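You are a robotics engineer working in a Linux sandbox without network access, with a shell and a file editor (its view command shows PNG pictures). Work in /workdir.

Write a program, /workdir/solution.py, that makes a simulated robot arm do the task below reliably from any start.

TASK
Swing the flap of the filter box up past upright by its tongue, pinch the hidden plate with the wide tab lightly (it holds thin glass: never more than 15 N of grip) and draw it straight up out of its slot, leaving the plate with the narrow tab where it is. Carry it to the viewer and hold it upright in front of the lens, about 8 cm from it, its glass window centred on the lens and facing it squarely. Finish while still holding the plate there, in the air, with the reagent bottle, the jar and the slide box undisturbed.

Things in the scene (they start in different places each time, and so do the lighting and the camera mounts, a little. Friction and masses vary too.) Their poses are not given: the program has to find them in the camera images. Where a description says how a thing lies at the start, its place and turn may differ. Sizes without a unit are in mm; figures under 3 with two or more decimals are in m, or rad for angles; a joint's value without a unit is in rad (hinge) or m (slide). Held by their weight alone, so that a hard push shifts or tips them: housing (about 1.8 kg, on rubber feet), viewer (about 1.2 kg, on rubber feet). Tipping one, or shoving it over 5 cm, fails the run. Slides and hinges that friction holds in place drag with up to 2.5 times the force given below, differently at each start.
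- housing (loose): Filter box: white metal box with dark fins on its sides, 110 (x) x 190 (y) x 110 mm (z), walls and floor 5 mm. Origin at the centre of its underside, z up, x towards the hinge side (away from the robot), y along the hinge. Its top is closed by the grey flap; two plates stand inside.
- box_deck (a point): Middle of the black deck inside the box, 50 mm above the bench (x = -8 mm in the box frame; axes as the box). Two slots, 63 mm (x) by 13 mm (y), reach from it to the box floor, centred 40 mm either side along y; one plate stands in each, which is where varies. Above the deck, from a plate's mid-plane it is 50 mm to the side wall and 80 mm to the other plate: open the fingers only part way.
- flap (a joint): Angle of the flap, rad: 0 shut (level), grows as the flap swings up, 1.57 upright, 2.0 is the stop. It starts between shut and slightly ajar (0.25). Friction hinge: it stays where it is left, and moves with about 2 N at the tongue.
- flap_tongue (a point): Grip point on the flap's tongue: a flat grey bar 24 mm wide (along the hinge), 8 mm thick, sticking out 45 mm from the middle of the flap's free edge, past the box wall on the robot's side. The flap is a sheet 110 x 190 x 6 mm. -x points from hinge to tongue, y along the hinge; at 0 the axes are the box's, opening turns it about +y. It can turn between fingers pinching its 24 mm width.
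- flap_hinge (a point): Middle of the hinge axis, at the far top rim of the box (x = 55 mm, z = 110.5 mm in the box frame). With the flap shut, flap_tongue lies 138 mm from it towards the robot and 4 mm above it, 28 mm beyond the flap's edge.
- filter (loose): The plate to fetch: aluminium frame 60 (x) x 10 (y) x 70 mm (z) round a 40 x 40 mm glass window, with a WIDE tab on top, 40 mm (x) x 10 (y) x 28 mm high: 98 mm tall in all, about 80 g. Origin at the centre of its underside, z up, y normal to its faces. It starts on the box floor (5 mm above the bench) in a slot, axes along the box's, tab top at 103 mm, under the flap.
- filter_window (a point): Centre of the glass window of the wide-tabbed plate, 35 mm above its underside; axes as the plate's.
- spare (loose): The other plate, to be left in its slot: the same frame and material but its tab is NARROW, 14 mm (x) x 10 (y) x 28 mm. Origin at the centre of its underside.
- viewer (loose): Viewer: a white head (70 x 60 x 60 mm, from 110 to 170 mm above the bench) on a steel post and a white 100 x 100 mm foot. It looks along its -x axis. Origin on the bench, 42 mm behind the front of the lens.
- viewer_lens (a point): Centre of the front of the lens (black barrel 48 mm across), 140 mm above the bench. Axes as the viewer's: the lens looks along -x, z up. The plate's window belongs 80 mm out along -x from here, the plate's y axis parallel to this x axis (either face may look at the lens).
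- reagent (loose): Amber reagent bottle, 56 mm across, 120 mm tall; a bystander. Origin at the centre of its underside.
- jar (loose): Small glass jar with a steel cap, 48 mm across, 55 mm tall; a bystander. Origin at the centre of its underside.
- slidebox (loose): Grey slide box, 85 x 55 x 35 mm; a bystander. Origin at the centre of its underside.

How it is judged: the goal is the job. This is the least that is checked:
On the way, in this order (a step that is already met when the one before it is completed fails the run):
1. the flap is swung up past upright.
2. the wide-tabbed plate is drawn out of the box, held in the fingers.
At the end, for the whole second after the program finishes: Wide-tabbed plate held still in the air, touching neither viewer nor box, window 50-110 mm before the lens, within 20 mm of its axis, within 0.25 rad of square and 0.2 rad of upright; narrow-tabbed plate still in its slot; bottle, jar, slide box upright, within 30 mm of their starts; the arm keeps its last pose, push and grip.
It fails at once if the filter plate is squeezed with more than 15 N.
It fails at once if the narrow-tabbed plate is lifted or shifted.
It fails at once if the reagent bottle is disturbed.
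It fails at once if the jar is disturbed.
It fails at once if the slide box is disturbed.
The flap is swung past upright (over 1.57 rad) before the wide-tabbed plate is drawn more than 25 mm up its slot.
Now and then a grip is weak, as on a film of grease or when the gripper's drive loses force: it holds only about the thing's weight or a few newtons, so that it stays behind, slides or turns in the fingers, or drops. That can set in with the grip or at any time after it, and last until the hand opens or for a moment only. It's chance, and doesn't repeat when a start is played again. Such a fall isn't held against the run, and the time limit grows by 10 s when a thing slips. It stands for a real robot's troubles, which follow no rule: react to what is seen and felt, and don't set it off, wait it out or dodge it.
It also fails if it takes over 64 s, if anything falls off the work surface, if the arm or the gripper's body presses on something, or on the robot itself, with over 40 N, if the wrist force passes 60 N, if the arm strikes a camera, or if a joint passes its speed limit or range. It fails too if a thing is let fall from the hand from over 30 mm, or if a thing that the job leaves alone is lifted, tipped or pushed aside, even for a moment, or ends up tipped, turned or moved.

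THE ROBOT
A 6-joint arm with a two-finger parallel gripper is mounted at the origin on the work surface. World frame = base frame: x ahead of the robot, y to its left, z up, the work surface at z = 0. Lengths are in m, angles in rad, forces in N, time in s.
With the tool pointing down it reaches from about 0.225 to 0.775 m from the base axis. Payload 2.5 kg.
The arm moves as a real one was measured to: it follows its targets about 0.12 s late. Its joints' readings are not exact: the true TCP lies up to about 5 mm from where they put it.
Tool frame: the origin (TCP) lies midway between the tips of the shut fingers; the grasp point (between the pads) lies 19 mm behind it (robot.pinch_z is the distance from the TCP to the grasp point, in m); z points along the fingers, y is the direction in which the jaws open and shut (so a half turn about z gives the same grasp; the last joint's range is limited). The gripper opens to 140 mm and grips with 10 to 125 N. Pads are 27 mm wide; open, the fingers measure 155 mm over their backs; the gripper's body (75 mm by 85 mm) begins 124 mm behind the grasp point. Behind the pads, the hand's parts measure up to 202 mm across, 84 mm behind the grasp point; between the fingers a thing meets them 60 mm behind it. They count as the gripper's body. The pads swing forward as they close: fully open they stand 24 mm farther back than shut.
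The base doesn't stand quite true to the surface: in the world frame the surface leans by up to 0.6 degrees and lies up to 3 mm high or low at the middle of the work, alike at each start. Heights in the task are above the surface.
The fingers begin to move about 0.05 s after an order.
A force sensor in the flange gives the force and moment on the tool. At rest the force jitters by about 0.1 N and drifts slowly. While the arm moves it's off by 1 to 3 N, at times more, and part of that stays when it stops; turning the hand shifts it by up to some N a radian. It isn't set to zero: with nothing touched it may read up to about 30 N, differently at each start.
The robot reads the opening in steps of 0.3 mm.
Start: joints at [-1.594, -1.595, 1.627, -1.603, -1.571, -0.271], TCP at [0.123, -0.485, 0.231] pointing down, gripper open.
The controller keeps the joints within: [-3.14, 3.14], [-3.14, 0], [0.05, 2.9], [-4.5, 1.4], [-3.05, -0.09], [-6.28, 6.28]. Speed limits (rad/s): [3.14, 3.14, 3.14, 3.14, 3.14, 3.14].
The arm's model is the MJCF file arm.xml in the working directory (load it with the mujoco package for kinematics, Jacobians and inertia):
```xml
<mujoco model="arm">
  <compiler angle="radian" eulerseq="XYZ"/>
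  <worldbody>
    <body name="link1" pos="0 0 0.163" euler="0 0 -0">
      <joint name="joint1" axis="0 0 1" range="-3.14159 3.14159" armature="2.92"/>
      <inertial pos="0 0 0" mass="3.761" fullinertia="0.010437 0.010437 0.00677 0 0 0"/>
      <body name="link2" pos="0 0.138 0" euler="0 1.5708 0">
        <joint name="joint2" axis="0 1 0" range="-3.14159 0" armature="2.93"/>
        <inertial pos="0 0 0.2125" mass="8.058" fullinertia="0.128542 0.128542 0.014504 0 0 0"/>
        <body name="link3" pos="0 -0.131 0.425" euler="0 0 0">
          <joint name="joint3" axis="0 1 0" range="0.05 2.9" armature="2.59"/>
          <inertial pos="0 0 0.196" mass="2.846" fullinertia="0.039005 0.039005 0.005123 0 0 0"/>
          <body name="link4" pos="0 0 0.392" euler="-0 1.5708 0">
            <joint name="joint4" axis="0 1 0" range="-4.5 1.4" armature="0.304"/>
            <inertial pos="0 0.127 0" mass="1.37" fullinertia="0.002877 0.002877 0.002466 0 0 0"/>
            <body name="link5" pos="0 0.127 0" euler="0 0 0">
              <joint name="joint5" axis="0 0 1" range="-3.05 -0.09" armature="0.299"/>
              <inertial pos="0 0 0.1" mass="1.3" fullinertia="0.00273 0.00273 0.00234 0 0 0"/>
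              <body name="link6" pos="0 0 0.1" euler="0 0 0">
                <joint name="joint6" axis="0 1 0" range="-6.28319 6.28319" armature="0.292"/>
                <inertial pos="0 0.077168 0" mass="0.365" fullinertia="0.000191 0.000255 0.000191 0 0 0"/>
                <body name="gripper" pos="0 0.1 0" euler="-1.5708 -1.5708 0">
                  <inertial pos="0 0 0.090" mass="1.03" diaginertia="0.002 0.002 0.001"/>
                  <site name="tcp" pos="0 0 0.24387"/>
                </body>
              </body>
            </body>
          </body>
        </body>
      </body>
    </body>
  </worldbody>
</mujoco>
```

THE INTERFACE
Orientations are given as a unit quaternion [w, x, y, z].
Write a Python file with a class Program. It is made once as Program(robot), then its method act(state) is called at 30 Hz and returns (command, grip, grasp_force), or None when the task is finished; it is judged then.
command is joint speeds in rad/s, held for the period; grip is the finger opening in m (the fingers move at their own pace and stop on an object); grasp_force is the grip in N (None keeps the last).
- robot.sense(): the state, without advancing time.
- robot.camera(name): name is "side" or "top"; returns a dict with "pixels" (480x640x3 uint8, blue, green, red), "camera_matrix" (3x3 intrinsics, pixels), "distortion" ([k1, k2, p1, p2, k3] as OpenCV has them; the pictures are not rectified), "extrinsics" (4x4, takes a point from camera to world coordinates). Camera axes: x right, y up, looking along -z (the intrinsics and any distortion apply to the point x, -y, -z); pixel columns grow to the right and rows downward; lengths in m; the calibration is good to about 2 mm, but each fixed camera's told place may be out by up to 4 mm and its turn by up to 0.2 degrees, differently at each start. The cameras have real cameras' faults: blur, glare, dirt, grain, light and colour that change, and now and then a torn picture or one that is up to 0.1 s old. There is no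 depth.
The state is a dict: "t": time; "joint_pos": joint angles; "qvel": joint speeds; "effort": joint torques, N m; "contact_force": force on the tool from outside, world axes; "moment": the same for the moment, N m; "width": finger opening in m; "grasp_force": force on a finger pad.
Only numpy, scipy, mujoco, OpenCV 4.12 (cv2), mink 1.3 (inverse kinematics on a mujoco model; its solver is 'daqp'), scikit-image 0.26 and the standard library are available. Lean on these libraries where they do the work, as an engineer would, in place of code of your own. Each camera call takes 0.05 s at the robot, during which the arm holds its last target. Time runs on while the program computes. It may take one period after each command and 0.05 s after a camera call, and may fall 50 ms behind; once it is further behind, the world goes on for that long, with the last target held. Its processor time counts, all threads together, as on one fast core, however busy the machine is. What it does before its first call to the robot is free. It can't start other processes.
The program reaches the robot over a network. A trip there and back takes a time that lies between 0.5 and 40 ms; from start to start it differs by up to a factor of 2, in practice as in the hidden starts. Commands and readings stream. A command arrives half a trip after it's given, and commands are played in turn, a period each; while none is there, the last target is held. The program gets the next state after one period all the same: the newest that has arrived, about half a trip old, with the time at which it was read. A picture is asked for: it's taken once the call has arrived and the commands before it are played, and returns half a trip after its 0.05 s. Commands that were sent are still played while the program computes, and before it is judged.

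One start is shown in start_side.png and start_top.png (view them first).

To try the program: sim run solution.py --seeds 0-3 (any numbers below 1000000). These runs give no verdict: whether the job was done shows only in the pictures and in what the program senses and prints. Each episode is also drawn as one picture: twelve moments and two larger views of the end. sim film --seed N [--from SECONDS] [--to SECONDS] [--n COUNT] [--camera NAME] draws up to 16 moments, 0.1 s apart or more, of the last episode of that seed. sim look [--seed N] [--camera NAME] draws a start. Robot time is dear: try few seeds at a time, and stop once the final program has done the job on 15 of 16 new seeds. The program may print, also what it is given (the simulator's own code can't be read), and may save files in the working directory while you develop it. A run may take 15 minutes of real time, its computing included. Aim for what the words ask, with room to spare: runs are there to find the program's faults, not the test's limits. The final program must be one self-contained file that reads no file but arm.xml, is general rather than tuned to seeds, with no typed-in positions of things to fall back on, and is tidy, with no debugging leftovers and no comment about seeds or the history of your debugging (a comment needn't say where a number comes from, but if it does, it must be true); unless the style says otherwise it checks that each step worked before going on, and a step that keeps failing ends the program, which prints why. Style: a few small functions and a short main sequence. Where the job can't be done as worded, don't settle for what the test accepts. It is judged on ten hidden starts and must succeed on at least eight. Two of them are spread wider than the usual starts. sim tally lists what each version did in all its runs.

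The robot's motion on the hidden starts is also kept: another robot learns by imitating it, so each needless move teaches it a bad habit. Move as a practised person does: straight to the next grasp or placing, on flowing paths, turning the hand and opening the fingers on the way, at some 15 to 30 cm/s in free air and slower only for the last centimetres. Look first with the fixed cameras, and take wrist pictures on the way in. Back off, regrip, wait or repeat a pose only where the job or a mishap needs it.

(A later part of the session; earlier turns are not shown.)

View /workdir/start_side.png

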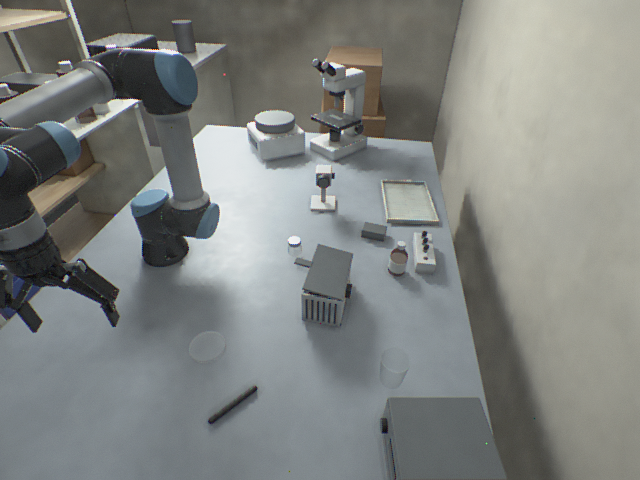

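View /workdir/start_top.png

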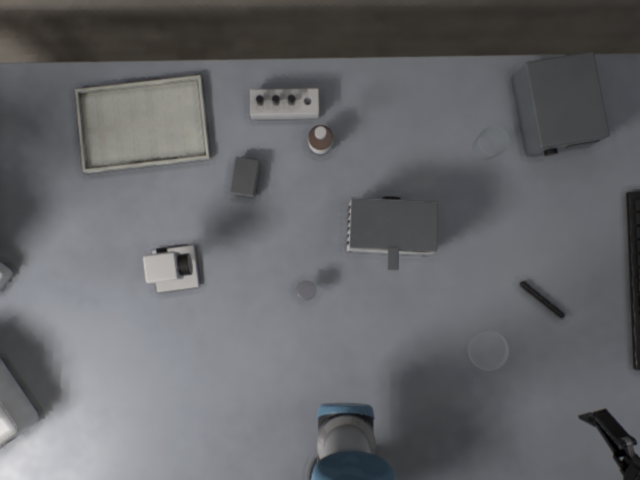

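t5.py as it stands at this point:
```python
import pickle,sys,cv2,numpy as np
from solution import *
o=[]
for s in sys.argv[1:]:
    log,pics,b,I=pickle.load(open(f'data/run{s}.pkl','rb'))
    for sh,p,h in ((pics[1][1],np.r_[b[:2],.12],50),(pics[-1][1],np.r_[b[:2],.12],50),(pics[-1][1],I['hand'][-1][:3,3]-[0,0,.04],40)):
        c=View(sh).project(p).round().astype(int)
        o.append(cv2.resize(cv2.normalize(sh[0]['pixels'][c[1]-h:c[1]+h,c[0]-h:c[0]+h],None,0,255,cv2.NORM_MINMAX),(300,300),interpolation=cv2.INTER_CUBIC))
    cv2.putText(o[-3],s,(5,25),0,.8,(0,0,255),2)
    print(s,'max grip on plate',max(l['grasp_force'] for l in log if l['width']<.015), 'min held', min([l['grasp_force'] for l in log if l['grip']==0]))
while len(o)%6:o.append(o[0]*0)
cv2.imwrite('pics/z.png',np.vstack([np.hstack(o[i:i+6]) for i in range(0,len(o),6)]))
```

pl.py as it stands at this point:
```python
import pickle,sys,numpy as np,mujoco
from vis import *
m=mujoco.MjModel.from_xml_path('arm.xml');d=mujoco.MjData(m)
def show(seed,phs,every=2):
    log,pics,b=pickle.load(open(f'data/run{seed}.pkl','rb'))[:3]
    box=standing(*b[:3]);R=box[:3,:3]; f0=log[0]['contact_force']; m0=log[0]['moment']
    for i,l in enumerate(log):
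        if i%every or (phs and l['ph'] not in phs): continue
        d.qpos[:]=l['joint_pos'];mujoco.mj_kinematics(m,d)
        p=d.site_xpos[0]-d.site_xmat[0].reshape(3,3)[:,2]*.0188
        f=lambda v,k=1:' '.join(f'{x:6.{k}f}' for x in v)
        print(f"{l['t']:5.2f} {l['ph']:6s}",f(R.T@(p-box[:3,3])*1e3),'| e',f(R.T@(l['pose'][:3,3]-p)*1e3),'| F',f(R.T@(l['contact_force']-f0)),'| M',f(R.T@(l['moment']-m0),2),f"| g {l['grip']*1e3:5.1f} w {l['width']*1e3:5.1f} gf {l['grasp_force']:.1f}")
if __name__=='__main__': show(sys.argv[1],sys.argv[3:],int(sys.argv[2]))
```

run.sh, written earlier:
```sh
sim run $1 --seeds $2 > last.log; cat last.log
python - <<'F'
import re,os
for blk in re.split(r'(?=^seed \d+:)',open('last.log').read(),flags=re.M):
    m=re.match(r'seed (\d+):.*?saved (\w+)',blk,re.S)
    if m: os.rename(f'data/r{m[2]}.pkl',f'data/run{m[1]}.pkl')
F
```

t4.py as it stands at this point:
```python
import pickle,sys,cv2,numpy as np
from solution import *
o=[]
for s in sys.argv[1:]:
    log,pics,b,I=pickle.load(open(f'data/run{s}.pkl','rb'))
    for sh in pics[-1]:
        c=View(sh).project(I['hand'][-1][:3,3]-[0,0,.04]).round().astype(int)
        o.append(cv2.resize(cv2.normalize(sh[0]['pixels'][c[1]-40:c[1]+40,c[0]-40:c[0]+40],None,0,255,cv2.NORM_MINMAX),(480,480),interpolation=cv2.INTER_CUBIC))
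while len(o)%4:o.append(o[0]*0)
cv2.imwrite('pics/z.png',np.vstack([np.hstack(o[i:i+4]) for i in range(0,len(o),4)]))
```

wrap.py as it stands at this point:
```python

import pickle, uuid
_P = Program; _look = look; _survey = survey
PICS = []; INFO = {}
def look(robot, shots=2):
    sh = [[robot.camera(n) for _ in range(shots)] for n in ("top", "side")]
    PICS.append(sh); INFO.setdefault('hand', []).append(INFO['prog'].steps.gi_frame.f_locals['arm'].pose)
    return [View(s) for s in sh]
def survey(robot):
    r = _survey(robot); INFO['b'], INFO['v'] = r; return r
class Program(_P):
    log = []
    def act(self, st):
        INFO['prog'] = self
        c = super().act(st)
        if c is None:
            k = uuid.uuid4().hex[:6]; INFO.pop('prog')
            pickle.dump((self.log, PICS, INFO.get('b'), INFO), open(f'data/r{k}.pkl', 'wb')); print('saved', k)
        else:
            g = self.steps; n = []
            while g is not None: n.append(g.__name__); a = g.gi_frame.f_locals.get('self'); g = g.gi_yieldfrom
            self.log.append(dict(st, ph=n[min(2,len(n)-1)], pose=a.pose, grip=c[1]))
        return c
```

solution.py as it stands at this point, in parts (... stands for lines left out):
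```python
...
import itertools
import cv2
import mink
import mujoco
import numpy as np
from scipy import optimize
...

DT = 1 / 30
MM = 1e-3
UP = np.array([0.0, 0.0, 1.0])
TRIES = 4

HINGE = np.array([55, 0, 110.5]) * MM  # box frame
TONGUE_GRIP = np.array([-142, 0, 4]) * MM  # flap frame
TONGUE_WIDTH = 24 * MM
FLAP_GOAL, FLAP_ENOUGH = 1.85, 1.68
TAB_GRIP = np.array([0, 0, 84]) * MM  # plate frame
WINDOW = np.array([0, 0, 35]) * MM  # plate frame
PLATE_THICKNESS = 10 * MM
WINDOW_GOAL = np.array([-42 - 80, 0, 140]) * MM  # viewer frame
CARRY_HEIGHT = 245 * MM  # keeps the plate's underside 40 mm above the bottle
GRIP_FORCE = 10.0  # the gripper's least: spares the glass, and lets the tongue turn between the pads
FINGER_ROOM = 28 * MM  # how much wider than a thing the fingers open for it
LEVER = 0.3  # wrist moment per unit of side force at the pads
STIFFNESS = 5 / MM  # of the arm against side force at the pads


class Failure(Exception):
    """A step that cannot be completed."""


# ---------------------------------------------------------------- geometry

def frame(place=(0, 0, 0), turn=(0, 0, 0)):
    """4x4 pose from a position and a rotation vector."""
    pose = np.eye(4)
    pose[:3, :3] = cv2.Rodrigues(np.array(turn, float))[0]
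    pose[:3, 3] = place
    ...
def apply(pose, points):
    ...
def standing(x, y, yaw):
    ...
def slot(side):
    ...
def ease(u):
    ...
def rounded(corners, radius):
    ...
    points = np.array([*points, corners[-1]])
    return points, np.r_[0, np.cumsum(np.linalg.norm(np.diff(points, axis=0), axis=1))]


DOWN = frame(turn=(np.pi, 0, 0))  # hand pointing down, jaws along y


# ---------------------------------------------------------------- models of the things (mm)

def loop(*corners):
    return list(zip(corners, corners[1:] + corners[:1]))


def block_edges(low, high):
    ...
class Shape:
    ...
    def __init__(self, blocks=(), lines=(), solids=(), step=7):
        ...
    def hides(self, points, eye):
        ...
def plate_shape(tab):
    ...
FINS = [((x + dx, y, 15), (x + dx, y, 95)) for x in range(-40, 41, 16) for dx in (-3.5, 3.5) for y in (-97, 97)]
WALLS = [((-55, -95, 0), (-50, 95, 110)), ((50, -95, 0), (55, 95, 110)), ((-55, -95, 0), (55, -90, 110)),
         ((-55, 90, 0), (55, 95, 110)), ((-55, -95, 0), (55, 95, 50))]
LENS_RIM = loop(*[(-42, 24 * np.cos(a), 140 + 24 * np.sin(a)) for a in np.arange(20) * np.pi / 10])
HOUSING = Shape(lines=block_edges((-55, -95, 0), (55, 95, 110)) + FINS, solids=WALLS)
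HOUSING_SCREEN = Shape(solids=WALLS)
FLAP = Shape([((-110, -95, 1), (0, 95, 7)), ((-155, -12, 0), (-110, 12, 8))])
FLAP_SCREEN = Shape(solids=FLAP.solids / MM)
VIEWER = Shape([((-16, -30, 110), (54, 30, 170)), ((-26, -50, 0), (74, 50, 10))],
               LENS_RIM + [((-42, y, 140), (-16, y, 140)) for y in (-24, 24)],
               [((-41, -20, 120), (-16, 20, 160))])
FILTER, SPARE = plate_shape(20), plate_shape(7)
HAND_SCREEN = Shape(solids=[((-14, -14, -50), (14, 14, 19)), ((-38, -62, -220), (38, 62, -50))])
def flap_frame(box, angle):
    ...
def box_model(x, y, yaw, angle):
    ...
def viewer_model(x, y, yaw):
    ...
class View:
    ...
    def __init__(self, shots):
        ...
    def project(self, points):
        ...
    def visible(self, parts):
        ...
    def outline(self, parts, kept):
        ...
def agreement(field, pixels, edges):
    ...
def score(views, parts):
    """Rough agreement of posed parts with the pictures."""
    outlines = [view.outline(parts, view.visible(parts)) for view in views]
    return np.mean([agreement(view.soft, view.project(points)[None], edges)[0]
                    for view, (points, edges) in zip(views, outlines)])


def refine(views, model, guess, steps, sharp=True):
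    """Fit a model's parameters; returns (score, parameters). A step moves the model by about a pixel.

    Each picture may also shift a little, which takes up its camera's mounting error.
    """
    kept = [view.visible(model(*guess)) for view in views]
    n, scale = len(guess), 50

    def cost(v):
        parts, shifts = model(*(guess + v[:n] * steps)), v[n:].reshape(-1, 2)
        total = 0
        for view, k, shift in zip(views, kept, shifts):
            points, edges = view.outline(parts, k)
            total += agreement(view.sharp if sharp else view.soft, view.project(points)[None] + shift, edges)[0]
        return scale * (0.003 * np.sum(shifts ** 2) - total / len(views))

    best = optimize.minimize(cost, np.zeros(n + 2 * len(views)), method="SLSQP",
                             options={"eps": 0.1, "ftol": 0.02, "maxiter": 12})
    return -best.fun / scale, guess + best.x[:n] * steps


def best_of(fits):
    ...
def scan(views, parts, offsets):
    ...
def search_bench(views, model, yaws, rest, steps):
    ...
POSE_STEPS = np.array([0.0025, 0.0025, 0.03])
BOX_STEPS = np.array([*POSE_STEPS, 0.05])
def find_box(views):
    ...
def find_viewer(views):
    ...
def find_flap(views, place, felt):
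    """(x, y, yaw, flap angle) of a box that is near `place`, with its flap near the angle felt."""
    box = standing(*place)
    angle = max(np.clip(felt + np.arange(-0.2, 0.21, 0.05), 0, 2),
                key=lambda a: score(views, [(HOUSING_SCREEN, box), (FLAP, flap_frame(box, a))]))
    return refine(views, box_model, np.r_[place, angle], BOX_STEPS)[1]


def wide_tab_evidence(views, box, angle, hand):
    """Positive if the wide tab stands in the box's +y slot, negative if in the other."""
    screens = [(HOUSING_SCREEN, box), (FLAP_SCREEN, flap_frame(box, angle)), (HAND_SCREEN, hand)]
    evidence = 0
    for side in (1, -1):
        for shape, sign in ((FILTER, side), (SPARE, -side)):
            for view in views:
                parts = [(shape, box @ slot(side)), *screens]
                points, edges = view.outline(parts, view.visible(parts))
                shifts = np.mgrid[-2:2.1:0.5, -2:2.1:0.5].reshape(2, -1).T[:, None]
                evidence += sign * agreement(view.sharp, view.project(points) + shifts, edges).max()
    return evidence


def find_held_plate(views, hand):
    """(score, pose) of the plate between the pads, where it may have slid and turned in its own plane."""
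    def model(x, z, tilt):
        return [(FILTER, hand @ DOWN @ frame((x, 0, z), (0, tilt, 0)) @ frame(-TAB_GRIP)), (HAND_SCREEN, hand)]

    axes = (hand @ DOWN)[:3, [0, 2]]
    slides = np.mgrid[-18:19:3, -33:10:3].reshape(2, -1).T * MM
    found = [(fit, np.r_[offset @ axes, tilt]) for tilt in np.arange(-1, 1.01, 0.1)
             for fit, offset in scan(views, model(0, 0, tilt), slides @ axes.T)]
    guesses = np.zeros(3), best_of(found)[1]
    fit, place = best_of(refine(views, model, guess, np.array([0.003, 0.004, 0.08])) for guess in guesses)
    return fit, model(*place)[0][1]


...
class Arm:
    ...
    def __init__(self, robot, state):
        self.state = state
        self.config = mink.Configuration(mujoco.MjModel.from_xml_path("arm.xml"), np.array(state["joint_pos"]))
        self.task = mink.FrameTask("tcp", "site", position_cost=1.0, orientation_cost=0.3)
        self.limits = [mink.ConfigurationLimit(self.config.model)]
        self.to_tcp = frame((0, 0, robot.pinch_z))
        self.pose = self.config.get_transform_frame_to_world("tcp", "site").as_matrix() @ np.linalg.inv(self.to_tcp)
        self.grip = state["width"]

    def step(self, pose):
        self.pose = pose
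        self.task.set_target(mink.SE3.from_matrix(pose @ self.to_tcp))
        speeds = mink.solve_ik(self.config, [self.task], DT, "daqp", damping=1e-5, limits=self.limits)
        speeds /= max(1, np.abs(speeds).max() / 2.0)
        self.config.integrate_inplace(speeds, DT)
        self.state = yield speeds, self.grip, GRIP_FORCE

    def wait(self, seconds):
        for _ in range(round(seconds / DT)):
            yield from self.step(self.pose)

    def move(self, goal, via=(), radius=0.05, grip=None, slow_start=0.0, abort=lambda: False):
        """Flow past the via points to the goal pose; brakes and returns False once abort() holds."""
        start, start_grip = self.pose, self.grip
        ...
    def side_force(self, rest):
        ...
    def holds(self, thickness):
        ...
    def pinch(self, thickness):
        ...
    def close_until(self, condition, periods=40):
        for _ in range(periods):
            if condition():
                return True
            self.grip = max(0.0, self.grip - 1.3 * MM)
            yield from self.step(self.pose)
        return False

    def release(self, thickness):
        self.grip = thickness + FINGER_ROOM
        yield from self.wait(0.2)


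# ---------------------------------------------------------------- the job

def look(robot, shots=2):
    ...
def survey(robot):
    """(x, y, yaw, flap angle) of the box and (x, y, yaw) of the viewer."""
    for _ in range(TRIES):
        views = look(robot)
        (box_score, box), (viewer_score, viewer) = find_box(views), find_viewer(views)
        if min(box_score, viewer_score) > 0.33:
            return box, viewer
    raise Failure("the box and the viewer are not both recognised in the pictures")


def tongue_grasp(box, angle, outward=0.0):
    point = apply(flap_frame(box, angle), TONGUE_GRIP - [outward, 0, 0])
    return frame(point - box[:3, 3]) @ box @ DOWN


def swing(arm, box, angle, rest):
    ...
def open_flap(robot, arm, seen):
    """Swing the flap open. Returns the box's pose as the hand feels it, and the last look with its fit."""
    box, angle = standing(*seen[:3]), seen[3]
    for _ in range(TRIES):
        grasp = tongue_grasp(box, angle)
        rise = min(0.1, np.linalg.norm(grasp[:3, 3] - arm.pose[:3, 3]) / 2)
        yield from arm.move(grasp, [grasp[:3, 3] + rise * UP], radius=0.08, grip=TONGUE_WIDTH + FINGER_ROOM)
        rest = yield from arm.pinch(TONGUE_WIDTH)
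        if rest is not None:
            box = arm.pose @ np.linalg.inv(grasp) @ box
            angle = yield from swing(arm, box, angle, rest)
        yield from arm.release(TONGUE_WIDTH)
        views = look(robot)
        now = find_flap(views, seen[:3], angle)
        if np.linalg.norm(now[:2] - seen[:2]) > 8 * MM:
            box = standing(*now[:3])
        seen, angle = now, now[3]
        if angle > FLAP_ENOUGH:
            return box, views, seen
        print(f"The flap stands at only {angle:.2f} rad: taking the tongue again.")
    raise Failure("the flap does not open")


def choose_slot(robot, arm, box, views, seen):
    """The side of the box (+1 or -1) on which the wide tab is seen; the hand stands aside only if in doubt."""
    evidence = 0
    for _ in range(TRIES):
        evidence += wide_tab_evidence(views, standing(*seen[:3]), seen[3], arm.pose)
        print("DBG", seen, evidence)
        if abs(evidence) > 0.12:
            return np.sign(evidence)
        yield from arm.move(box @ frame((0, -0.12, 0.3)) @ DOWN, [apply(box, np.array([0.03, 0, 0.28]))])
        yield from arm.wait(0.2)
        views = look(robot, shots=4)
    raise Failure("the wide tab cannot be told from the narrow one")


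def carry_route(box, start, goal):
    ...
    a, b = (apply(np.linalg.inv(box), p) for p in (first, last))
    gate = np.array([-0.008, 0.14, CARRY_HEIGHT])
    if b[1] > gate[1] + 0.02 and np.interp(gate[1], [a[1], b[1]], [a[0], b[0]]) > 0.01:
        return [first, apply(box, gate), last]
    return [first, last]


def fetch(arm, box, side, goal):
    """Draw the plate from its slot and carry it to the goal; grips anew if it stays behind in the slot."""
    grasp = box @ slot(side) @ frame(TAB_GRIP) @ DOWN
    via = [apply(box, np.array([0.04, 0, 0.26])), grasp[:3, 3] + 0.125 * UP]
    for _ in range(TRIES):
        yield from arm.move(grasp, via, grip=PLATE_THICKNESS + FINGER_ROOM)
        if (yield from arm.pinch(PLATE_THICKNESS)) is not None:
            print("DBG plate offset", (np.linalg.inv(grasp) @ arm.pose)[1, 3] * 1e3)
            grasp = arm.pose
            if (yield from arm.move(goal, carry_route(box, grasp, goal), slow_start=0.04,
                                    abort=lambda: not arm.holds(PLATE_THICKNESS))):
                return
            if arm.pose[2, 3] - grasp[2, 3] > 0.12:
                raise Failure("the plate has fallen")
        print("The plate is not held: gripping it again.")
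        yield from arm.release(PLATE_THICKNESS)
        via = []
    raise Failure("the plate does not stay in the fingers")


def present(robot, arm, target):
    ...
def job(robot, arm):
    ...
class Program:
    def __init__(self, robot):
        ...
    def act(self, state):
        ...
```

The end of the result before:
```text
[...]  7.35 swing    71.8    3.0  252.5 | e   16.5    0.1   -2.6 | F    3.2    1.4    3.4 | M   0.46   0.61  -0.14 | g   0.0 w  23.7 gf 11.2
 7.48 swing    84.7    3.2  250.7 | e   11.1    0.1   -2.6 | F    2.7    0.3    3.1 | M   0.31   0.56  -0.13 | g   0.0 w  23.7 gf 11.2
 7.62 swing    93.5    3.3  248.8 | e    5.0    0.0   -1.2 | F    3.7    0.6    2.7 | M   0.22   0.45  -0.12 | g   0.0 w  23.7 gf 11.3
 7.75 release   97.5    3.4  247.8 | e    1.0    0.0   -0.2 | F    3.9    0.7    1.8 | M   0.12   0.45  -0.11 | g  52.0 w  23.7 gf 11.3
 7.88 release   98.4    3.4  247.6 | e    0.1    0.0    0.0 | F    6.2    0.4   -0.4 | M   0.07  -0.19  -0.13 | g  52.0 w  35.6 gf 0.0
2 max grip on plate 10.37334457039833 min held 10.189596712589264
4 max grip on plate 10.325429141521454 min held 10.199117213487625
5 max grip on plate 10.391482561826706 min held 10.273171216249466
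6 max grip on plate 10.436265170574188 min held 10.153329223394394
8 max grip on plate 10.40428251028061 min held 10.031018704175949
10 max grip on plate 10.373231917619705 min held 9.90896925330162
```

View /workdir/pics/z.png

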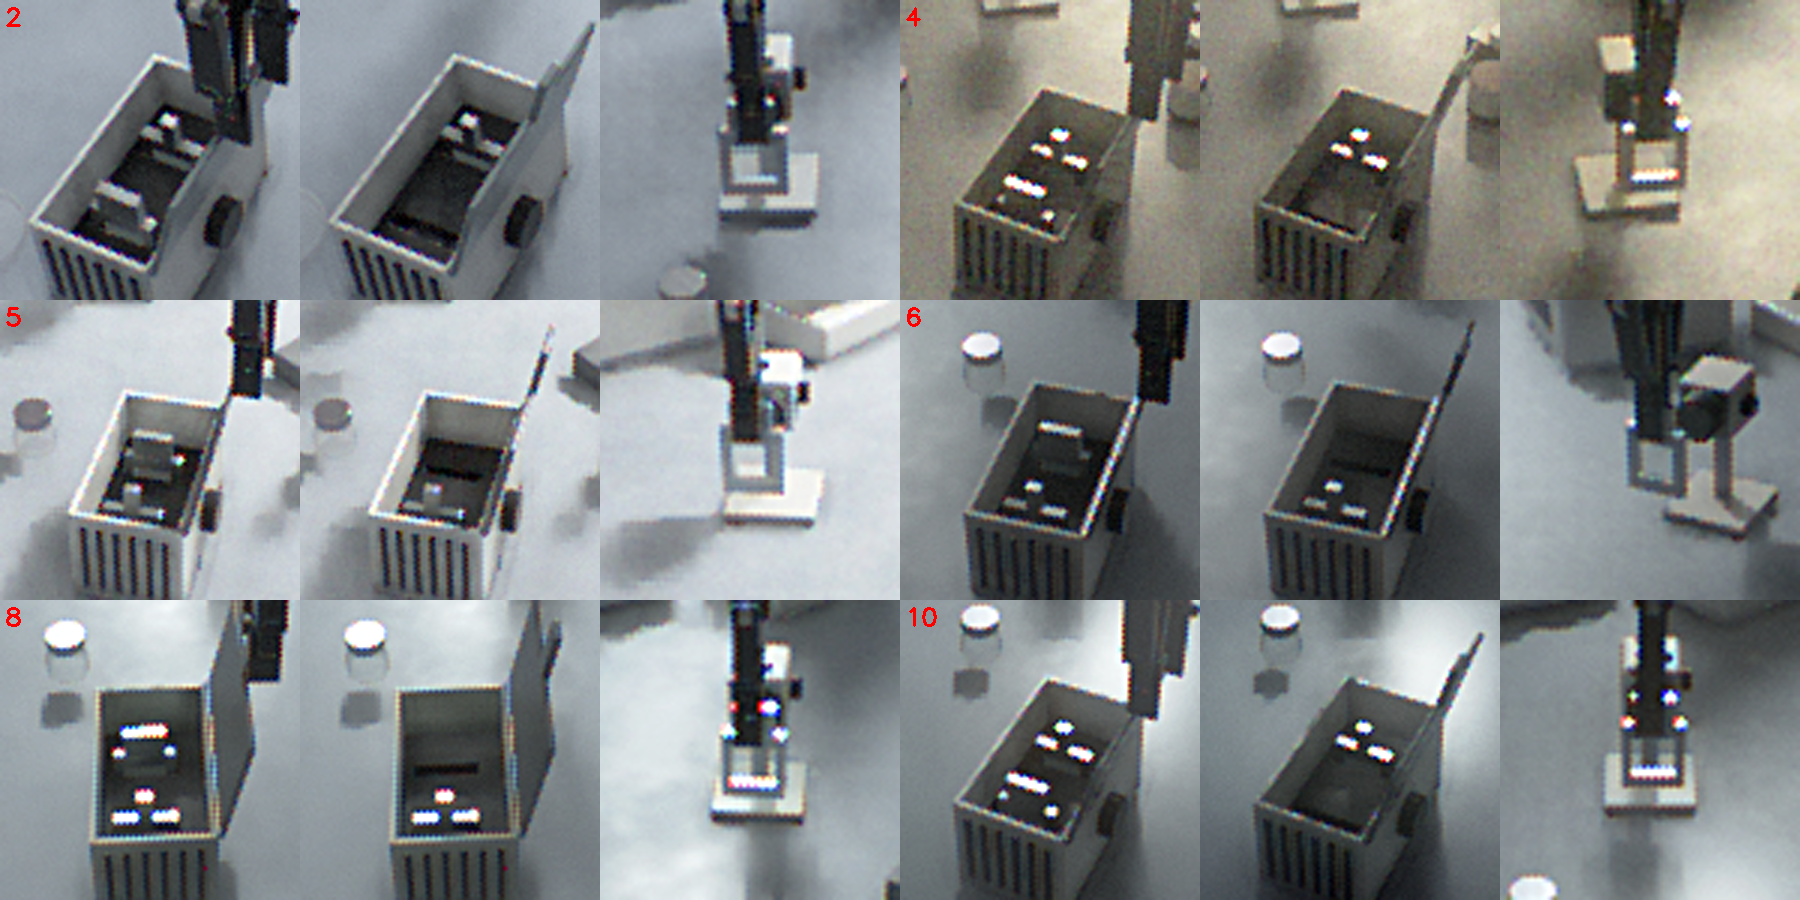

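```bash
cd /workdir; python - <<'E'
s=open('solution.py').read()
s=s.replace('''TONGUE_GRIP = np.array([-142, 0, 4]) * MM  # flap frame
''','''TONGUE_PIVOT = np.array([-147, 0, 4]) * MM  # flap frame: where the tongue turns between the pads
PIVOT_OFFSET = 6 * MM  # from there to the pads' middle, along the box's x
''')
s=s.replace('''    point = apply(flap_frame(box, angle), TONGUE_GRIP - [outward, 0, 0])
    return frame(point - box[:3, 3]) @ box @ DOWN
''','''    pivot = apply(flap_frame(np.eye(4), angle), TONGUE_PIVOT - [outward, 0, 0])
    return box @ frame(pivot + [PIVOT_OFFSET, 0, 0]) @ DOWN
''')
s=s.replace('''        self.grip = state["width"]
''','''        self.grip = state["width"]
        self.usual_force = np.array(state["contact_force"])
''')
s=s.replace('''        self.config.integrate_inplace(speeds, DT)
        self.state = yield speeds, self.grip, GRIP_FORCE
''','''        self.config.integrate_inplace(speeds, DT)
        self.state = yield speeds, self.grip, GRIP_FORCE
        jolt = self.state["contact_force"] - self.usual_force
        self.usual_force += 0.05 * jolt
        if np.linalg.norm(jolt) > BUMP:
            back = np.clip((self.state["joint_pos"] - self.config.q) / (2 * DT), -2, 2)
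            for _ in range(2):
                yield back, self.grip, GRIP_FORCE
            raise Failure("the hand has run into something")
''')
s=s.replace('''STIFFNESS =''','''BUMP = 20.0  # sudden force that no step of the job needs
STIFFNESS =''',1)
open('solution.py','w').write(s)
E
cat solution.py wrap.py > exp.py; bash run.sh exp.py 20-29 | grep -v -e drawn -e saved -e printed; python t5.py 20 21 22 23 24 25 26 27 28 29
```

View /workdir/pics/z.png

```text
seed 20: ran (14.15 s, 0.86 s of it while the program computed)
  peaks (forces smoothed over 0.04 s; joint_speed as a share of its limit): {'wrist_N': 4.85, 'joint_speed': 0.32}
    DBG [ 0.49488783 -0.30081606  0.01465614  1.83562618] 0.9147263577637994
    DBG plate offset 0.03090101265945666
    DBG 0.5141219770027535 [ 3.14771845e+00 -4.69350100e-14 -7.85431164e+00] 0.007029808623080643
seed 21: ran (14.19 s, 0.83 s of it while the program computed)
  peaks (forces smoothed over 0.04 s; joint_speed as a share of its limit): {'wrist_N': 5.33, 'joint_speed': 0.36}
    DBG [ 0.60278443 -0.21034927 -0.30416049  1.76050181] 0.910842599493801
    DBG plate offset -0.0571515462832288
    DBG 0.5255300292662082 [-1.66501733e+00  1.05885664e-14 -3.15099629e+00] 0.02030445946636688
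seed 22: ran (14.89 s, 1.02 s of it while the program computed)
  peaks (forces smoothed over 0.04 s; joint_speed as a share of its limit): {'wrist_N': 5.47, 'joint_speed': 0.35}
    DBG [ 0.54473918 -0.28362956  0.09217334  1.82382169] 0.9717459395205827
    DBG plate offset 0.014042148887949413
    DBG 0.5129272203781386 [ 1.00980133e+00  8.62870050e-15 -7.31949884e-01] 0.006571046036287664
seed 23: ran (14.31 s, 0.82 s of it while the program computed)
  peaks (forces smoothed over 0.04 s; joint_speed as a share of its limit): {'wrist_N': 5.9, 'joint_speed': 0.3}
    DBG [ 0.54418138 -0.25936319 -0.27492284  1.84359521] -0.8847987989245594
    DBG plate offset 0.019658546155626455
    DBG 0.48519649841798507 [-5.94035091e-01 -1.91312222e-14 -3.64071054e+00] 0.01906954918094329
seed 24: ran (14.59 s, 0.92 s of it while the program computed)
  peaks (forces smoothed over 0.04 s; joint_speed as a share of its limit): {'wrist_N': 3.79, 'joint_speed': 0.26}
    DBG [ 0.49730795 -0.2284443   0.03098205  1.7764406 ] -0.7958525924815237
    DBG plate offset -0.035636247739945226
    DBG 0.49300142316200135 [ 1.68833619e+00  8.89638520e-15 -5.28036565e+00] 0.033075504157693496
seed 25: ran (14.11 s, 0.64 s of it while the program computed)
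  peaks (forces smoothed over 0.04 s; joint_speed as a share of its limit): {'wrist_N': 6.9, 'joint_speed': 0.26}
    DBG [ 0.45379009 -0.22442193 -0.07727449  1.82693417] -0.6854687750698296
    DBG plate offset 0.10187303408243364
    DBG 0.5261292758575059 [5.88410023e+00 3.55460123e-14 2.94729811e+00] 0.03399925001289533
seed 26: ran (13.65 s, 0.38 s of it while the program computed)
  peaks (forces smoothed over 0.04 s; joint_speed as a share of its limit): {'wrist_N': 5.76, 'joint_speed': 0.4}
    DBG [ 0.60777349 -0.27528243  0.14043827  1.82169775] 0.8644899101743616
    DBG plate offset -0.13313635657913325
    DBG 0.5473193586259687 [ 1.84286704e+00 -5.37931544e-14 -3.45116046e-01] 0.002234931150050719
seed 27: ran (15.13 s, 1.08 s of it while the program computed)
  peaks (forces smoothed over 0.04 s; joint_speed as a share of its limit): {'wrist_N': 6.37, 'joint_speed': 0.36}
    DBG [ 0.60626937 -0.28339534 -0.12969402  1.81949296] -1.0298712815497244
    DBG plate offset -0.001254526417193702
    DBG 0.5245606730483822 [ 4.58197586e-02 -4.73741571e-14 -6.88412354e-01] 0.0067810492547647075
seed 28: ran (14.22 s, 0.6 s of it while the program computed)
  peaks (forces smoothed over 0.04 s; joint_speed as a share of its limit): {'wrist_N': 5.82, 'joint_speed': 0.36}
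    DBG [ 0.61302176 -0.12360467 -0.32372271  1.83144918] -0.6657459064769781
    DBG plate offset -0.009301892287934266
    DBG 0.5516290483677883 [ 2.16974184e+00 -1.93163378e-14 -2.60113171e+00] 0.012601896329772634
seed 29: ran (13.64 s, 0.64 s of it while the program computed)
  peaks (forces smoothed over 0.04 s; joint_speed as a share of its limit): {'wrist_N': 6.38, 'joint_speed': 0.25}
    DBG [ 0.44642795 -0.25569762 -0.1739721   1.82929812] -0.7907409771642497
    DBG plate offset -0.021790720175746126
    DBG 0.4017728404750144 [ 1.35116543e+00  8.31855062e-15 -1.16172418e+00] 0.010156296934375926
10 run
20 max grip on plate 10.405713468790054 min held 9.745353162288666
21 max grip on plate 10.369949787855148 min held 9.80906993150711
22 max grip on plate 10.36929041147232 min held 10.237246602773666
23 max grip on plate 10.322552472352982 min held 9.791447818279266
24 max grip on plate 10.37656456232071 min held 10.229711383581161
25 max grip on plate 10.443426410201937 min held 9.770645946264267
26 max grip on plate 10.205846066528466 min held 8.225949481129646
27 max grip on plate 10.343341827392578 min held 10.003886371850967
28 max grip on plate 10.296433120965958 min held 9.862821847200394
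29 max grip on plate 10.356416702270508 min held 10.199311673641205
```

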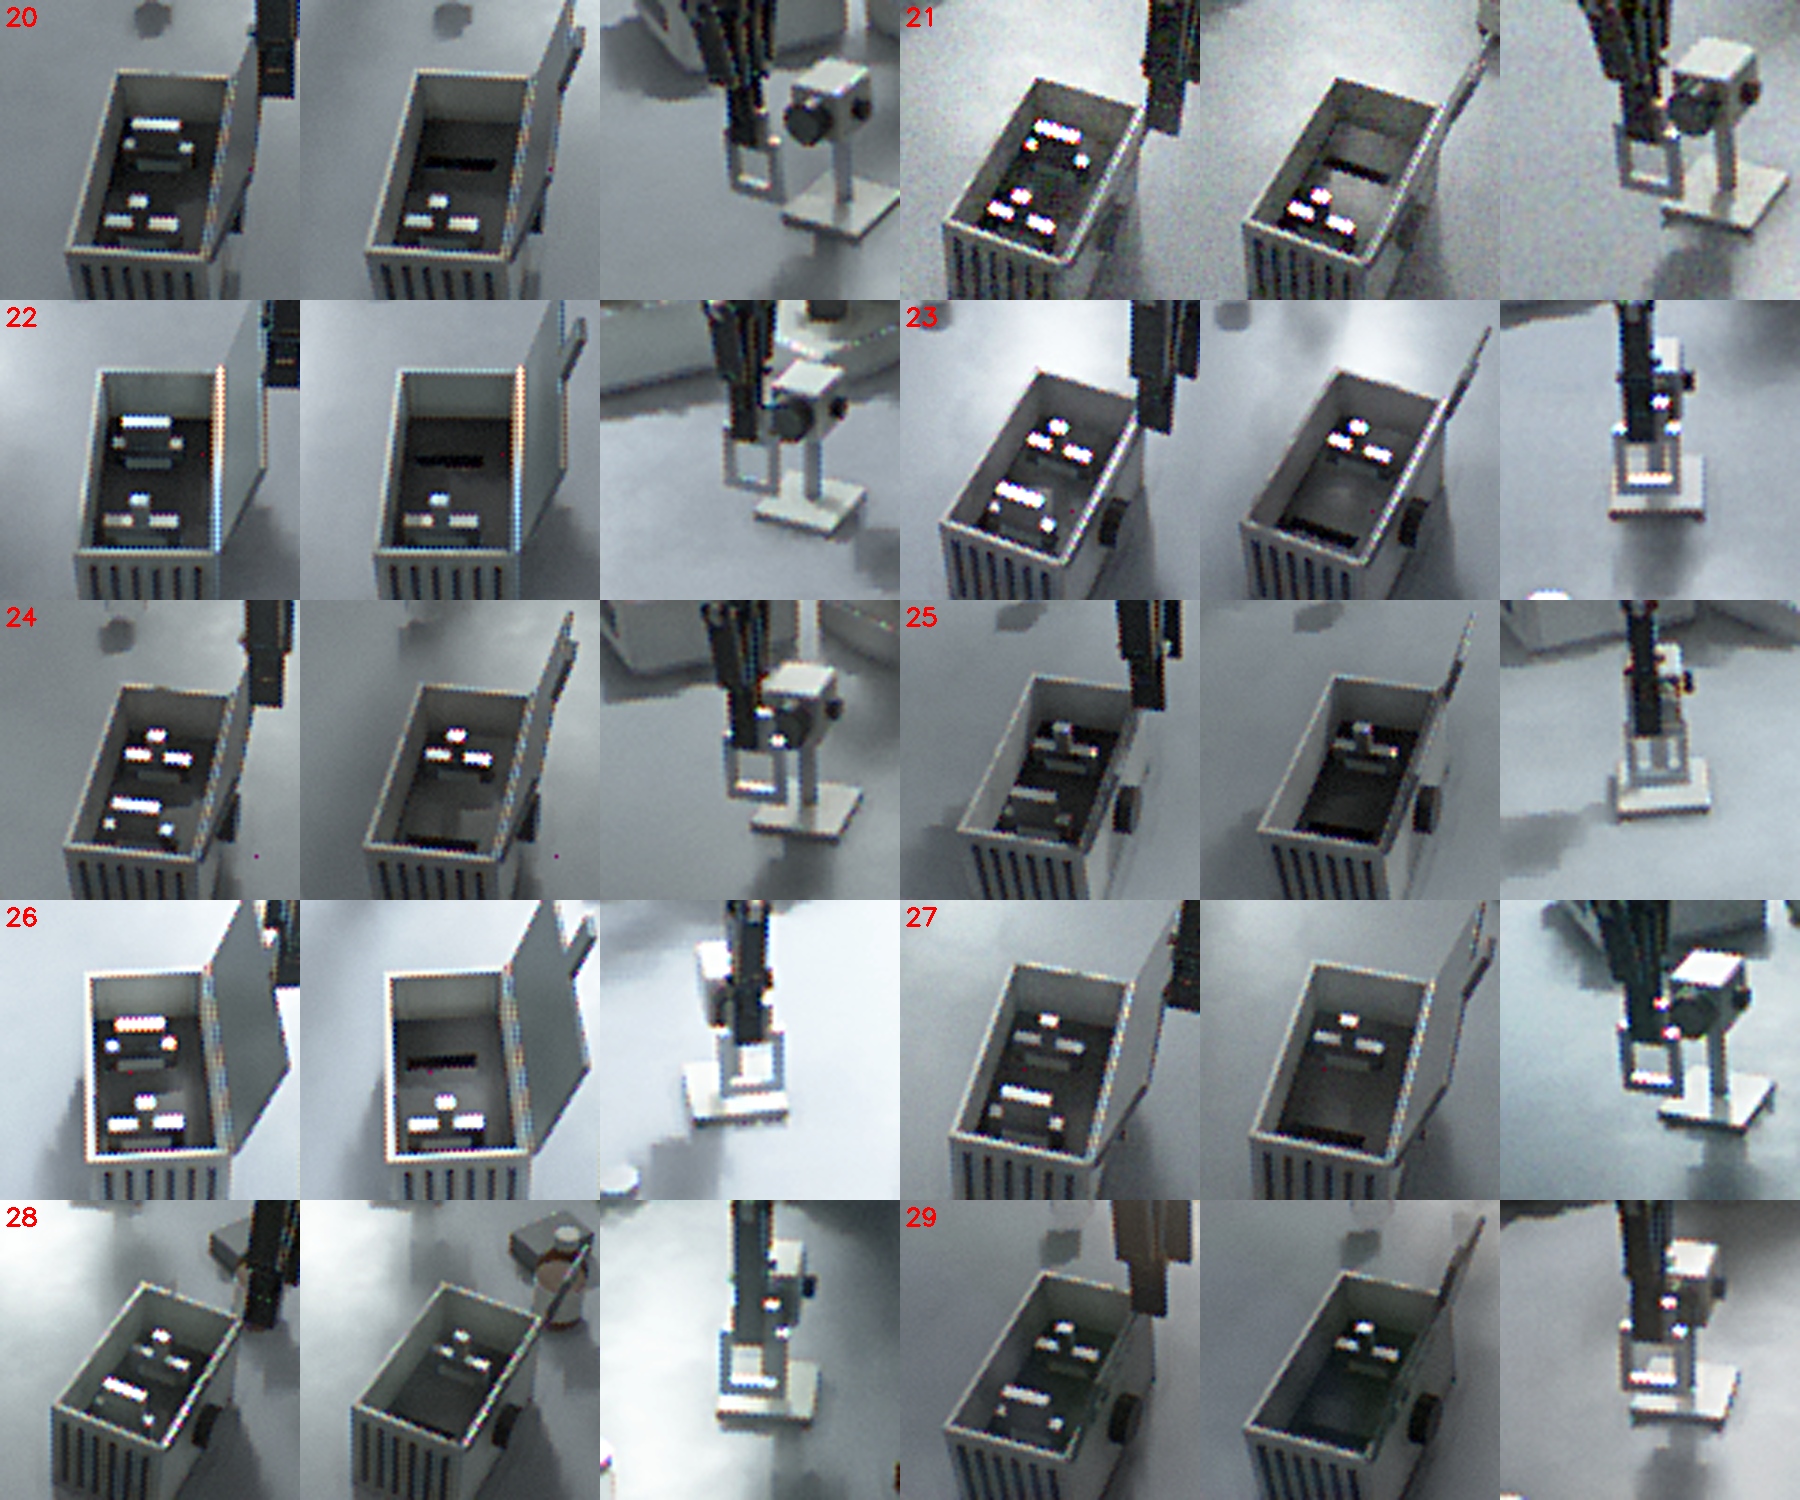

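```bash
cd /workdir; python - <<'E'
s=open('solution.py').read()
def between(a,b,new):
    global s
    i=s.index(a); j=s.index(b,i); s=s[:i]+new+s[j:]
def rep(a,b):
    global s
    assert a in s,a
    s=s.replace(a,b)
between('def wide_tab_evidence','# ------------','''def in_slot(view, shape, side, seen, hand):
    """How well a plate of this shape, standing in this slot of the open box, agrees with a picture."""
    box = standing(*seen[:3])
    parts = [(shape, box @ slot(side)), (HOUSING_SCREEN, box), (FLAP_SCREEN, flap_frame(box, seen[3])),
             (HAND_SCREEN, hand)]
    points, edges = view.outline(parts, view.visible(parts))
    shifts = np.mgrid[-2:2.1:0.5, -2:2.1:0.5].reshape(2, -1).T[:, None]
    return agreement(view.sharp, view.project(points) + shifts, edges).max()


def wide_tab_evidence(views, seen, hand):
    """Positive if the wide tab stands in the box's +y slot, negative if in the other."""
    return sum(side * (in_slot(view, FILTER, side, seen, hand) - in_slot(view, SPARE, side, seen, hand))
               for view in views for side in (1, -1))


def find_held_plate(view, hand, viewer):
    """(score, pose) of the plate between the pads, where it may have slid and turned in its own plane.

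    The pose is taken relative to the viewer in the same picture, so the camera's mounting error cancels.
    """
    def model(x, z, tilt):
        return [(FILTER, hand @ DOWN @ frame((x, 0, z), (0, tilt, 0)) @ frame(-TAB_GRIP)), (HAND_SCREEN, hand)]

    axes, steps = (hand @ DOWN)[:3, [0, 2]], np.array([0.003, 0.004, 0.08])
    slides = np.mgrid[-18:19:3, -33:10:3].reshape(2, -1).T * MM @ axes.T
    _, guess = best_of((fit, np.r_[offset @ axes, tilt]) for tilt in np.arange(-1, 1.01, 0.1)
                       for fit, offset in scan([view], model(0, 0, tilt), slides))
    unmoved, slipped = (refine([view], model, g, steps, play=0.1) for g in (np.zeros(3), guess))
    fit, place = slipped if slipped[0] > unmoved[0] + 0.04 else unmoved
    shifts = np.mgrid[-10:11, -10:11].reshape(2, -1).T * MM @ axes.T
    _, shift = scan([view], [(VIEWER, viewer), (HAND_SCREEN, hand)], shifts)[0]
    return fit, frame(-shift) @ model(*place)[0][1]


''')
rep('def refine(views, model, guess, steps, sharp=True):','def refine(views, model, guess, steps, sharp=True, play=1.0):')
rep('Each picture may also shift a little, which','Each picture may also shift by about `play` pixels, which')
rep('v[n:].reshape(-1, 2)\n','v[n:].reshape(-1, 2)\n')
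rep('''            total += agreement(view.sharp if sharp else view.soft, view.project(points)[None] + shift, edges)[0]
''','''            pixels = view.project(points)[None] + play * shift
            total += agreement(view.sharp if sharp else view.soft, pixels, edges)[0]
''')
rep('''FINGER_ROOM = 28 * MM  # how much wider than a thing the fingers open for it
''','''TONGUE_OPENING, PLATE_OPENING = 52 * MM, 32 * MM
EASY_REACH = 0.75  # with the hand pointing down, at the height of the open flap's tongue
''')
rep('''    def release(self, thickness):
        self.grip = thickness + FINGER_ROOM''','''    def release(self, opening):
        self.grip = opening''')
rep('grip=TONGUE_WIDTH + FINGER_ROOM','grip=TONGUE_OPENING'); rep('release(TONGUE_WIDTH)','release(TONGUE_OPENING)')
rep('''    pivot = apply(flap_frame(np.eye(4), angle), TONGUE_PIVOT - [outward, 0, 0])
    return box @ frame(pivot + [PIVOT_OFFSET, 0, 0]) @ DOWN
''','''    """Hand pose on the tongue. For a far box the fingers point outwards, so that the swing ends within reach."""
    farthest = np.linalg.norm(apply(flap_frame(box, FLAP_GOAL), TONGUE_PIVOT)[:2])
    lean = np.clip((farthest - EASY_REACH) / 0.3, 0, 0.4)
    pivot = apply(flap_frame(np.eye(4), angle), TONGUE_PIVOT - [outward, 0, 0])
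    return box @ frame(pivot, (0, -lean, 0)) @ frame((PIVOT_OFFSET, 0, 0)) @ DOWN
''')
rep("# from there to the pads' middle, along the box's x","# from there to the pads' middle, towards the hinge side")
rep('''        self.config.integrate_inplace(speeds, DT)
''','''        self.config.integrate_inplace(speeds, DT)
        if np.linalg.norm(self.task.compute_error(self.config)[:3]) > 15 * MM:
            raise Failure("the way leads out of the arm's reach")
''')
rep('wide_tab_evidence(views, standing(*seen[:3]), seen[3], arm.pose)','wide_tab_evidence(views, seen, arm.pose)')
rep('abs(evidence) > 0.12','abs(evidence) > 0.2')
between('def fetch(','class Program','''def fetch(robot, arm, box, seen, side, goal):
    """Draw the plate from its slot and carry it to the goal; grips anew if it stays behind in the slot."""
    grasp = box @ slot(side) @ frame(TAB_GRIP) @ DOWN
    above = grasp[:3, 3] + 0.125 * UP
    via = [apply(box, np.array([0.04, 0, 0.26])), above]
    for _ in range(TRIES):
        yield from arm.move(grasp, via, grip=PLATE_OPENING)
        if (yield from arm.pinch(PLATE_THICKNESS)) is not None:
            print("DBG plate offset", (np.linalg.inv(grasp) @ arm.pose)[1, 3] * 1e3)
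            route = carry_route(box, arm.pose, goal)
            if (yield from arm.move(goal, route, slow_start=0.04, abort=lambda: not arm.holds(PLATE_THICKNESS))):
                return
        yield from arm.release(PLATE_OPENING)
        if arm.pose[2, 3] > grasp[2, 3] + 0.04:
            yield from arm.wait(0.2)
            print("DBG in slot", in_slot(look(robot)[1], FILTER, side, seen, arm.pose))
            if in_slot(look(robot)[1], FILTER, side, seen, arm.pose) < 0.25:
                raise Failure("the plate has dropped from the fingers and is not in its slot")
        print("The plate is not held: gripping it again.")
        via = [above] if arm.pose[2, 3] > above[2] else []
    raise Failure("the plate does not stay in the fingers")


def present(robot, arm, viewer, target):
    """Check by sight that the plate is at the target pose, and make up for any slip in the fingers."""
    for _ in range(TRIES + 2):
        yield from arm.wait(0.2)
        fit, plate = find_held_plate(look(robot)[1], arm.pose, viewer)
        yield from arm.wait(DT)
        if not arm.holds(PLATE_THICKNESS):
            raise Failure("the plate has dropped from the fingers")
        miss = np.linalg.norm(apply(plate, WINDOW) - apply(target, WINDOW))
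        tilt = np.arccos(min(1, plate[2, 2]))
        print("DBG", fit, (apply(np.linalg.inv(target) @ plate, WINDOW) - WINDOW) * 1e3, tilt)
        if fit < 0.25:
            continue
        if miss < 10 * MM and tilt < 0.1:
            return
        print(f"The plate is off by {miss / MM:.0f} mm and {tilt:.2f} rad: moving the hand to make up for it.")
        yield from arm.move(target @ np.linalg.inv(plate) @ arm.pose)
    raise Failure("the plate is not seen to stay before the lens")


def job(robot, arm):
    seen, viewer = survey(robot)
    target = viewer @ frame(WINDOW_GOAL, (0, 0, -np.pi / 2)) @ frame(-WINDOW)
    box, views, seen = yield from open_flap(robot, arm, seen)
    side = yield from choose_slot(robot, arm, box, views, seen)
    yield from fetch(robot, arm, box, seen, side, target @ frame(TAB_GRIP) @ DOWN)
    yield from present(robot, arm, viewer, target)


''')
rep('return box, viewer\n','return box, standing(*viewer)\n'); rep('of the box and (x, y, yaw) of the viewer.',"of the box, and the viewer's pose.")
open('solution.py','w').write(s)
E
cat > t6.py <<'E'
import pickle,sys,numpy as np,time
from solution import *
for s in [1,2,3,4,5,6,8,10,*range(20,30)]:
    log,pics,b,I=pickle.load(open(f'data/run{s}.pkl','rb'))
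    V=standing(*I['v']); target = V @ frame(WINDOW_GOAL, (0, 0, -np.pi / 2)) @ frame(-WINDOW)
    v=View(pics[-1][1]); h=I['hand'][-1]
    t=time.time();fit,p=find_held_plate(v,h,V);t=time.time()-t
    o=[]
    for dx,dz,tl in ((0,.015,0),(.005,.025,0),(0,0,.3),(.004,.012,-.5)):  # pretend that the hand sat elsewhere on the plate
        h2=h@DOWN@frame((dx,0,dz),(0,tl,0))@DOWN
        f2,p2=find_held_plate(v,h2,V); o.append(f"{np.linalg.norm(apply(p2,WINDOW)-apply(p,WINDOW))*1e3:4.1f}/{np.arccos(min(1,p2[2,2])):.2f}")
    vs=[View(x) for x in pics[-2]]; seen=find_flap(vs,b[:3],1.8); e=wide_tab_evidence(vs,seen,I['hand'][-2]); sd=np.sign(e)
    print(s,round(fit,2),((apply(np.linalg.inv(target)@p,WINDOW)-WINDOW)*1e3).round(1),round(np.arccos(min(1,p[2,2])),3),f'{t:.2f}s',*o,'| slot full/empty',round(in_slot(vs[1],FILTER,sd,seen,I['hand'][-2]),2),round(in_slot(v,FILTER,sd,seen,h),2), 'ev side only',round(wide_tab_evidence(vs[1:],seen,I['hand'][-2]),2),round(e,2))
E
python t6.py; python pl.py 26 1 | awk '$NF>0.5 && $NF<9.7'
```

```text
1 0.48 [-3.3 -0.   0.8] 0.013 0.05s  0.6/0.02  0.8/0.01  1.1/0.04  2.1/0.01 | slot full/empty 0.44 0.17 ev side only -0.48 -0.93
2 0.52 [-0.4 -0.  -7.5] 0.011 0.04s  0.7/0.02  0.3/0.00  1.2/0.02  2.8/0.00 | slot full/empty 0.43 0.1 ev side only -0.64 -1.08
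3 0.52 [ 1.8 -0.  -8.8] 0.011 0.04s  3.5/0.01  0.8/0.01  4.6/0.00  3.2/0.01 | slot full/empty 0.36 0.06 ev side only -0.6 -0.74
4 0.46 [-1.  0. -4.] 0.0 0.04s  1.7/0.01  1.7/0.00  1.1/0.02  2.0/0.01 | slot full/empty 0.37 0.16 ev side only -0.51 -0.62
5 0.54 [ 4.  -0.   0.1] 0.022 0.05s  0.6/0.00  1.0/0.00  0.3/0.01  1.4/0.02 | slot full/empty 0.34 0.18 ev side only 0.56 0.68
6 0.51 [-1.2 -0.  -1.4] 0.029 0.04s  0.4/0.04  0.9/0.03  0.2/0.01  0.9/0.04 | slot full/empty 0.4 0.2 ev side only 0.52 0.54
8 0.45 [  3.   -0.  -10.4] 0.025 0.04s  2.1/0.02  0.5/0.03  2.9/0.01  2.7/0.00 | slot full/empty 0.41 0.13 ev side only 0.54 0.55
10 0.44 [ 3.4  0.  -5.1] 0.023 0.04s  1.9/0.06  1.5/0.04  1.4/0.02  2.8/0.00 | slot full/empty 0.32 0.1 ev side only -0.43 -0.54
20 0.5 [-0.3 -0.  -4.7] 0.009 0.03s  0.4/0.00  0.3/0.02  0.5/0.00  0.8/0.01 | slot full/empty 0.51 0.18 ev side only 0.59 0.91
21 0.51 [3.3 0.  4.5] 0.02 0.04s  0.2/0.00  0.2/0.01  0.7/0.05  0.4/0.01 | slot full/empty 0.41 0.19 ev side only 0.56 0.91
22 0.52 [ 4.9 -0.  -0.4] 0.017 0.04s  0.4/0.01  0.5/0.01  1.6/0.00  1.6/0.00 | slot full/empty 0.5 0.15 ev side only 0.57 0.97
23 0.5 [  0.4  -0.  -11.4] 0.002 0.06s  0.9/0.00  3.4/0.02  0.7/0.01  4.2/0.00 | slot full/empty 0.41 0.07 ev side only -0.51 -0.88
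24 0.49 [ 0.4 -0.   1.3] 0.033 0.04s  0.5/0.02  0.2/0.03  0.6/0.04  0.3/0.03 | slot full/empty 0.36 0.14 ev side only -0.61 -0.8
25 0.52 [1.1 0.  6.4] 0.028 0.04s  1.1/0.02  1.4/0.08  2.0/0.00  1.0/0.02 | slot full/empty 0.37 0.14 ev side only -0.53 -0.69
26 0.54 [-0.2 -0.  -2.9] 0.021 0.04s  0.3/0.02  0.4/0.05  1.6/0.01  3.8/0.01 | slot full/empty 0.49 0.18 ev side only 0.58 0.86
27 0.52 [ 1.3 -0.  -0.4] 0.006 0.03s  0.3/0.02  0.8/0.01  0.8/0.06  0.2/0.03 | slot full/empty 0.48 0.14 ev side only -0.64 -1.03
28 0.55 [ 0.7 -0.  -9. ] 0.003 0.04s  1.7/0.01  1.5/0.02  1.4/0.00  3.5/0.00 | slot full/empty 0.37 0.11 ev side only -0.49 -0.67
29 0.4 [-0.  -0.  -3.5] 0.019 0.03s  6.5/0.03  1.6/0.01  1.6/0.01  3.1/0.00 | slot full/empty 0.38 0.19 ev side only -0.53 -0.79
 3.77 pinch   -85.0   -0.2  128.0 | e    0.0    0.2   -0.1 | F   -0.1   -2.0   -1.1 | M  -0.67  -0.17   0.36 | g  20.8 w  24.9 gf 1.5
 3.80 pinch   -85.0   -0.4  128.1 | e    0.0    0.4   -0.1 | F    0.2   -1.7   -0.1 | M  -0.54  -0.11   0.46 | g   0.0 w  23.7 gf 8.6
 8.90 pinch    -8.0   39.4   89.0 | e   -0.0   -0.1    0.0 | F   -0.3    1.8    0.8 | M   0.57  -0.06   0.35 | g   0.0 w   9.7 gf 8.2
```

```bash
cd /workdir; python - <<'E'
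s=open('solution.py').read()
def rep(a,b):
    global s
    assert a in s,a
    s=s.replace(a,b)
rep('''def find_held_plate(view, hand, viewer):
    """(score, pose) of the plate between the pads, where it may have slid and turned in its own plane.

    The pose is taken relative to the viewer in the same picture, so the camera's mounting error cancels.
    """''','''def apparent_shift(view, viewer):
    """How far from its fitted place, across the lens axis, the viewer appears to this one camera."""
    def model(y, z):
        return [(VIEWER, viewer @ frame((0, y, z)))]

    _, place = refine([view], model, np.zeros(2), np.array([0.003, 0.004]), play=0.1)
    return viewer[:3, 1:3] @ place


def find_held_plate(view, hand):
    """(score, pose) of the plate between the pads, where it may have slid and turned in its own plane."""''')
rep('''    shifts = np.mgrid[-10:11, -10:11].reshape(2, -1).T * MM @ axes.T
    _, shift = scan([view], [(VIEWER, viewer), (HAND_SCREEN, hand)], shifts)[0]
    return fit, frame(-shift) @ model(*place)[0][1]''','''    return fit, model(*place)[0][1]''')
rep('return box, standing(*viewer)\n','return box, standing(*viewer), apparent_shift(views[1], standing(*viewer))\n')
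rep("of the box, and the viewer's pose.","of the box, the viewer's pose, and the side camera's error at the viewer.")
rep('def present(robot, arm, viewer, target):','def present(robot, arm, target, camera_error):')
rep('''arm.pose, viewer)
''','''arm.pose)
        plate = frame(-camera_error) @ plate
''')
rep('seen, viewer = survey','seen, viewer, camera_error = survey'); rep('present(robot, arm, viewer, target)','present(robot, arm, target, camera_error)')
open('solution.py','w').write(s)
E
sed -i "s/INFO\['b'\], INFO\['v'\] = r;/INFO['b'], INFO['v'], INFO['e'] = r;/" wrap.py
cat > t6.py <<'E'
import pickle,sys,numpy as np,time
from solution import *
for s in [1,2,3,4,5,6,8,10,*range(20,30)]:
    log,pics,b,I=pickle.load(open(f'data/run{s}.pkl','rb'))
    V=standing(*I['v']); target = V @ frame(WINDOW_GOAL, (0, 0, -np.pi / 2)) @ frame(-WINDOW)
    v=View(pics[-1][1]); h=I['hand'][-1]
    fit,p=find_held_plate(v,h); e=apparent_shift(View(pics[0][1]),V); p=frame(-e)@p
    print(s,round(fit,2),((apply(np.linalg.inv(target)@p,WINDOW)-WINDOW)*1e3).round(1),(e*1e3).round(1))
E
python t6.py
```

```text
1 0.48 [-1.6 -0.   3.3] [ 2.3 -0.2 -8.5]
2 0.52 [ 1.9 -0.  -1.5] [-1.3 -0.2  1. ]
3 0.52 [ 2.1 -0.  -2. ] [ 0.7  0.1 -1.8]
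4 0.46 [ 0.6 -0.  -1.6] [-0.6 -0.2  1.7]
5 0.54 [ 2.8  0.  -0.2] [-0.7  0.   1.3]
6 0.51 [-0.  -0.  -1.7] [ 3.7 -0.9  1.3]
8 0.45 [ 4.6  0.  -2.2] [-1.6 -0.1 -3.2]
10 0.44 [ 1.6  0.  -1.3] [-0.2 -0.   6.1]
20 0.5 [ 1.2 -0.  -4. ] [ 2.2 -0.9 -2.7]
21 0.51 [ 4.3 -0.   4.9] [-4.8  1.2 -7.4]
22 0.52 [ 5.7  0.  -0.3] [-2.6  0.9  0.8]
23 0.5 [ 2.6 -0.  -2.7] [-5.1 -0.7  0.3]
24 0.49 [1.8 0.  2.1] [  0.6  -0.1 -10.8]
25 0.52 [ 1.4 -0.   1.5] [5.6 1.1 2.9]
26 0.54 [-1.7 -0.   1. ] [ 2.5  0.6 -0.9]
27 0.52 [ 1.4 -0.  -0.7] [-2.1  0.4 -0.7]
28 0.55 [-0.  -0.   0.9] [ 2.7  0.1 -1.9]
29 0.4 [ 0.9 -0.  -1.2] [ 1.1 -0.1  0.7]
```

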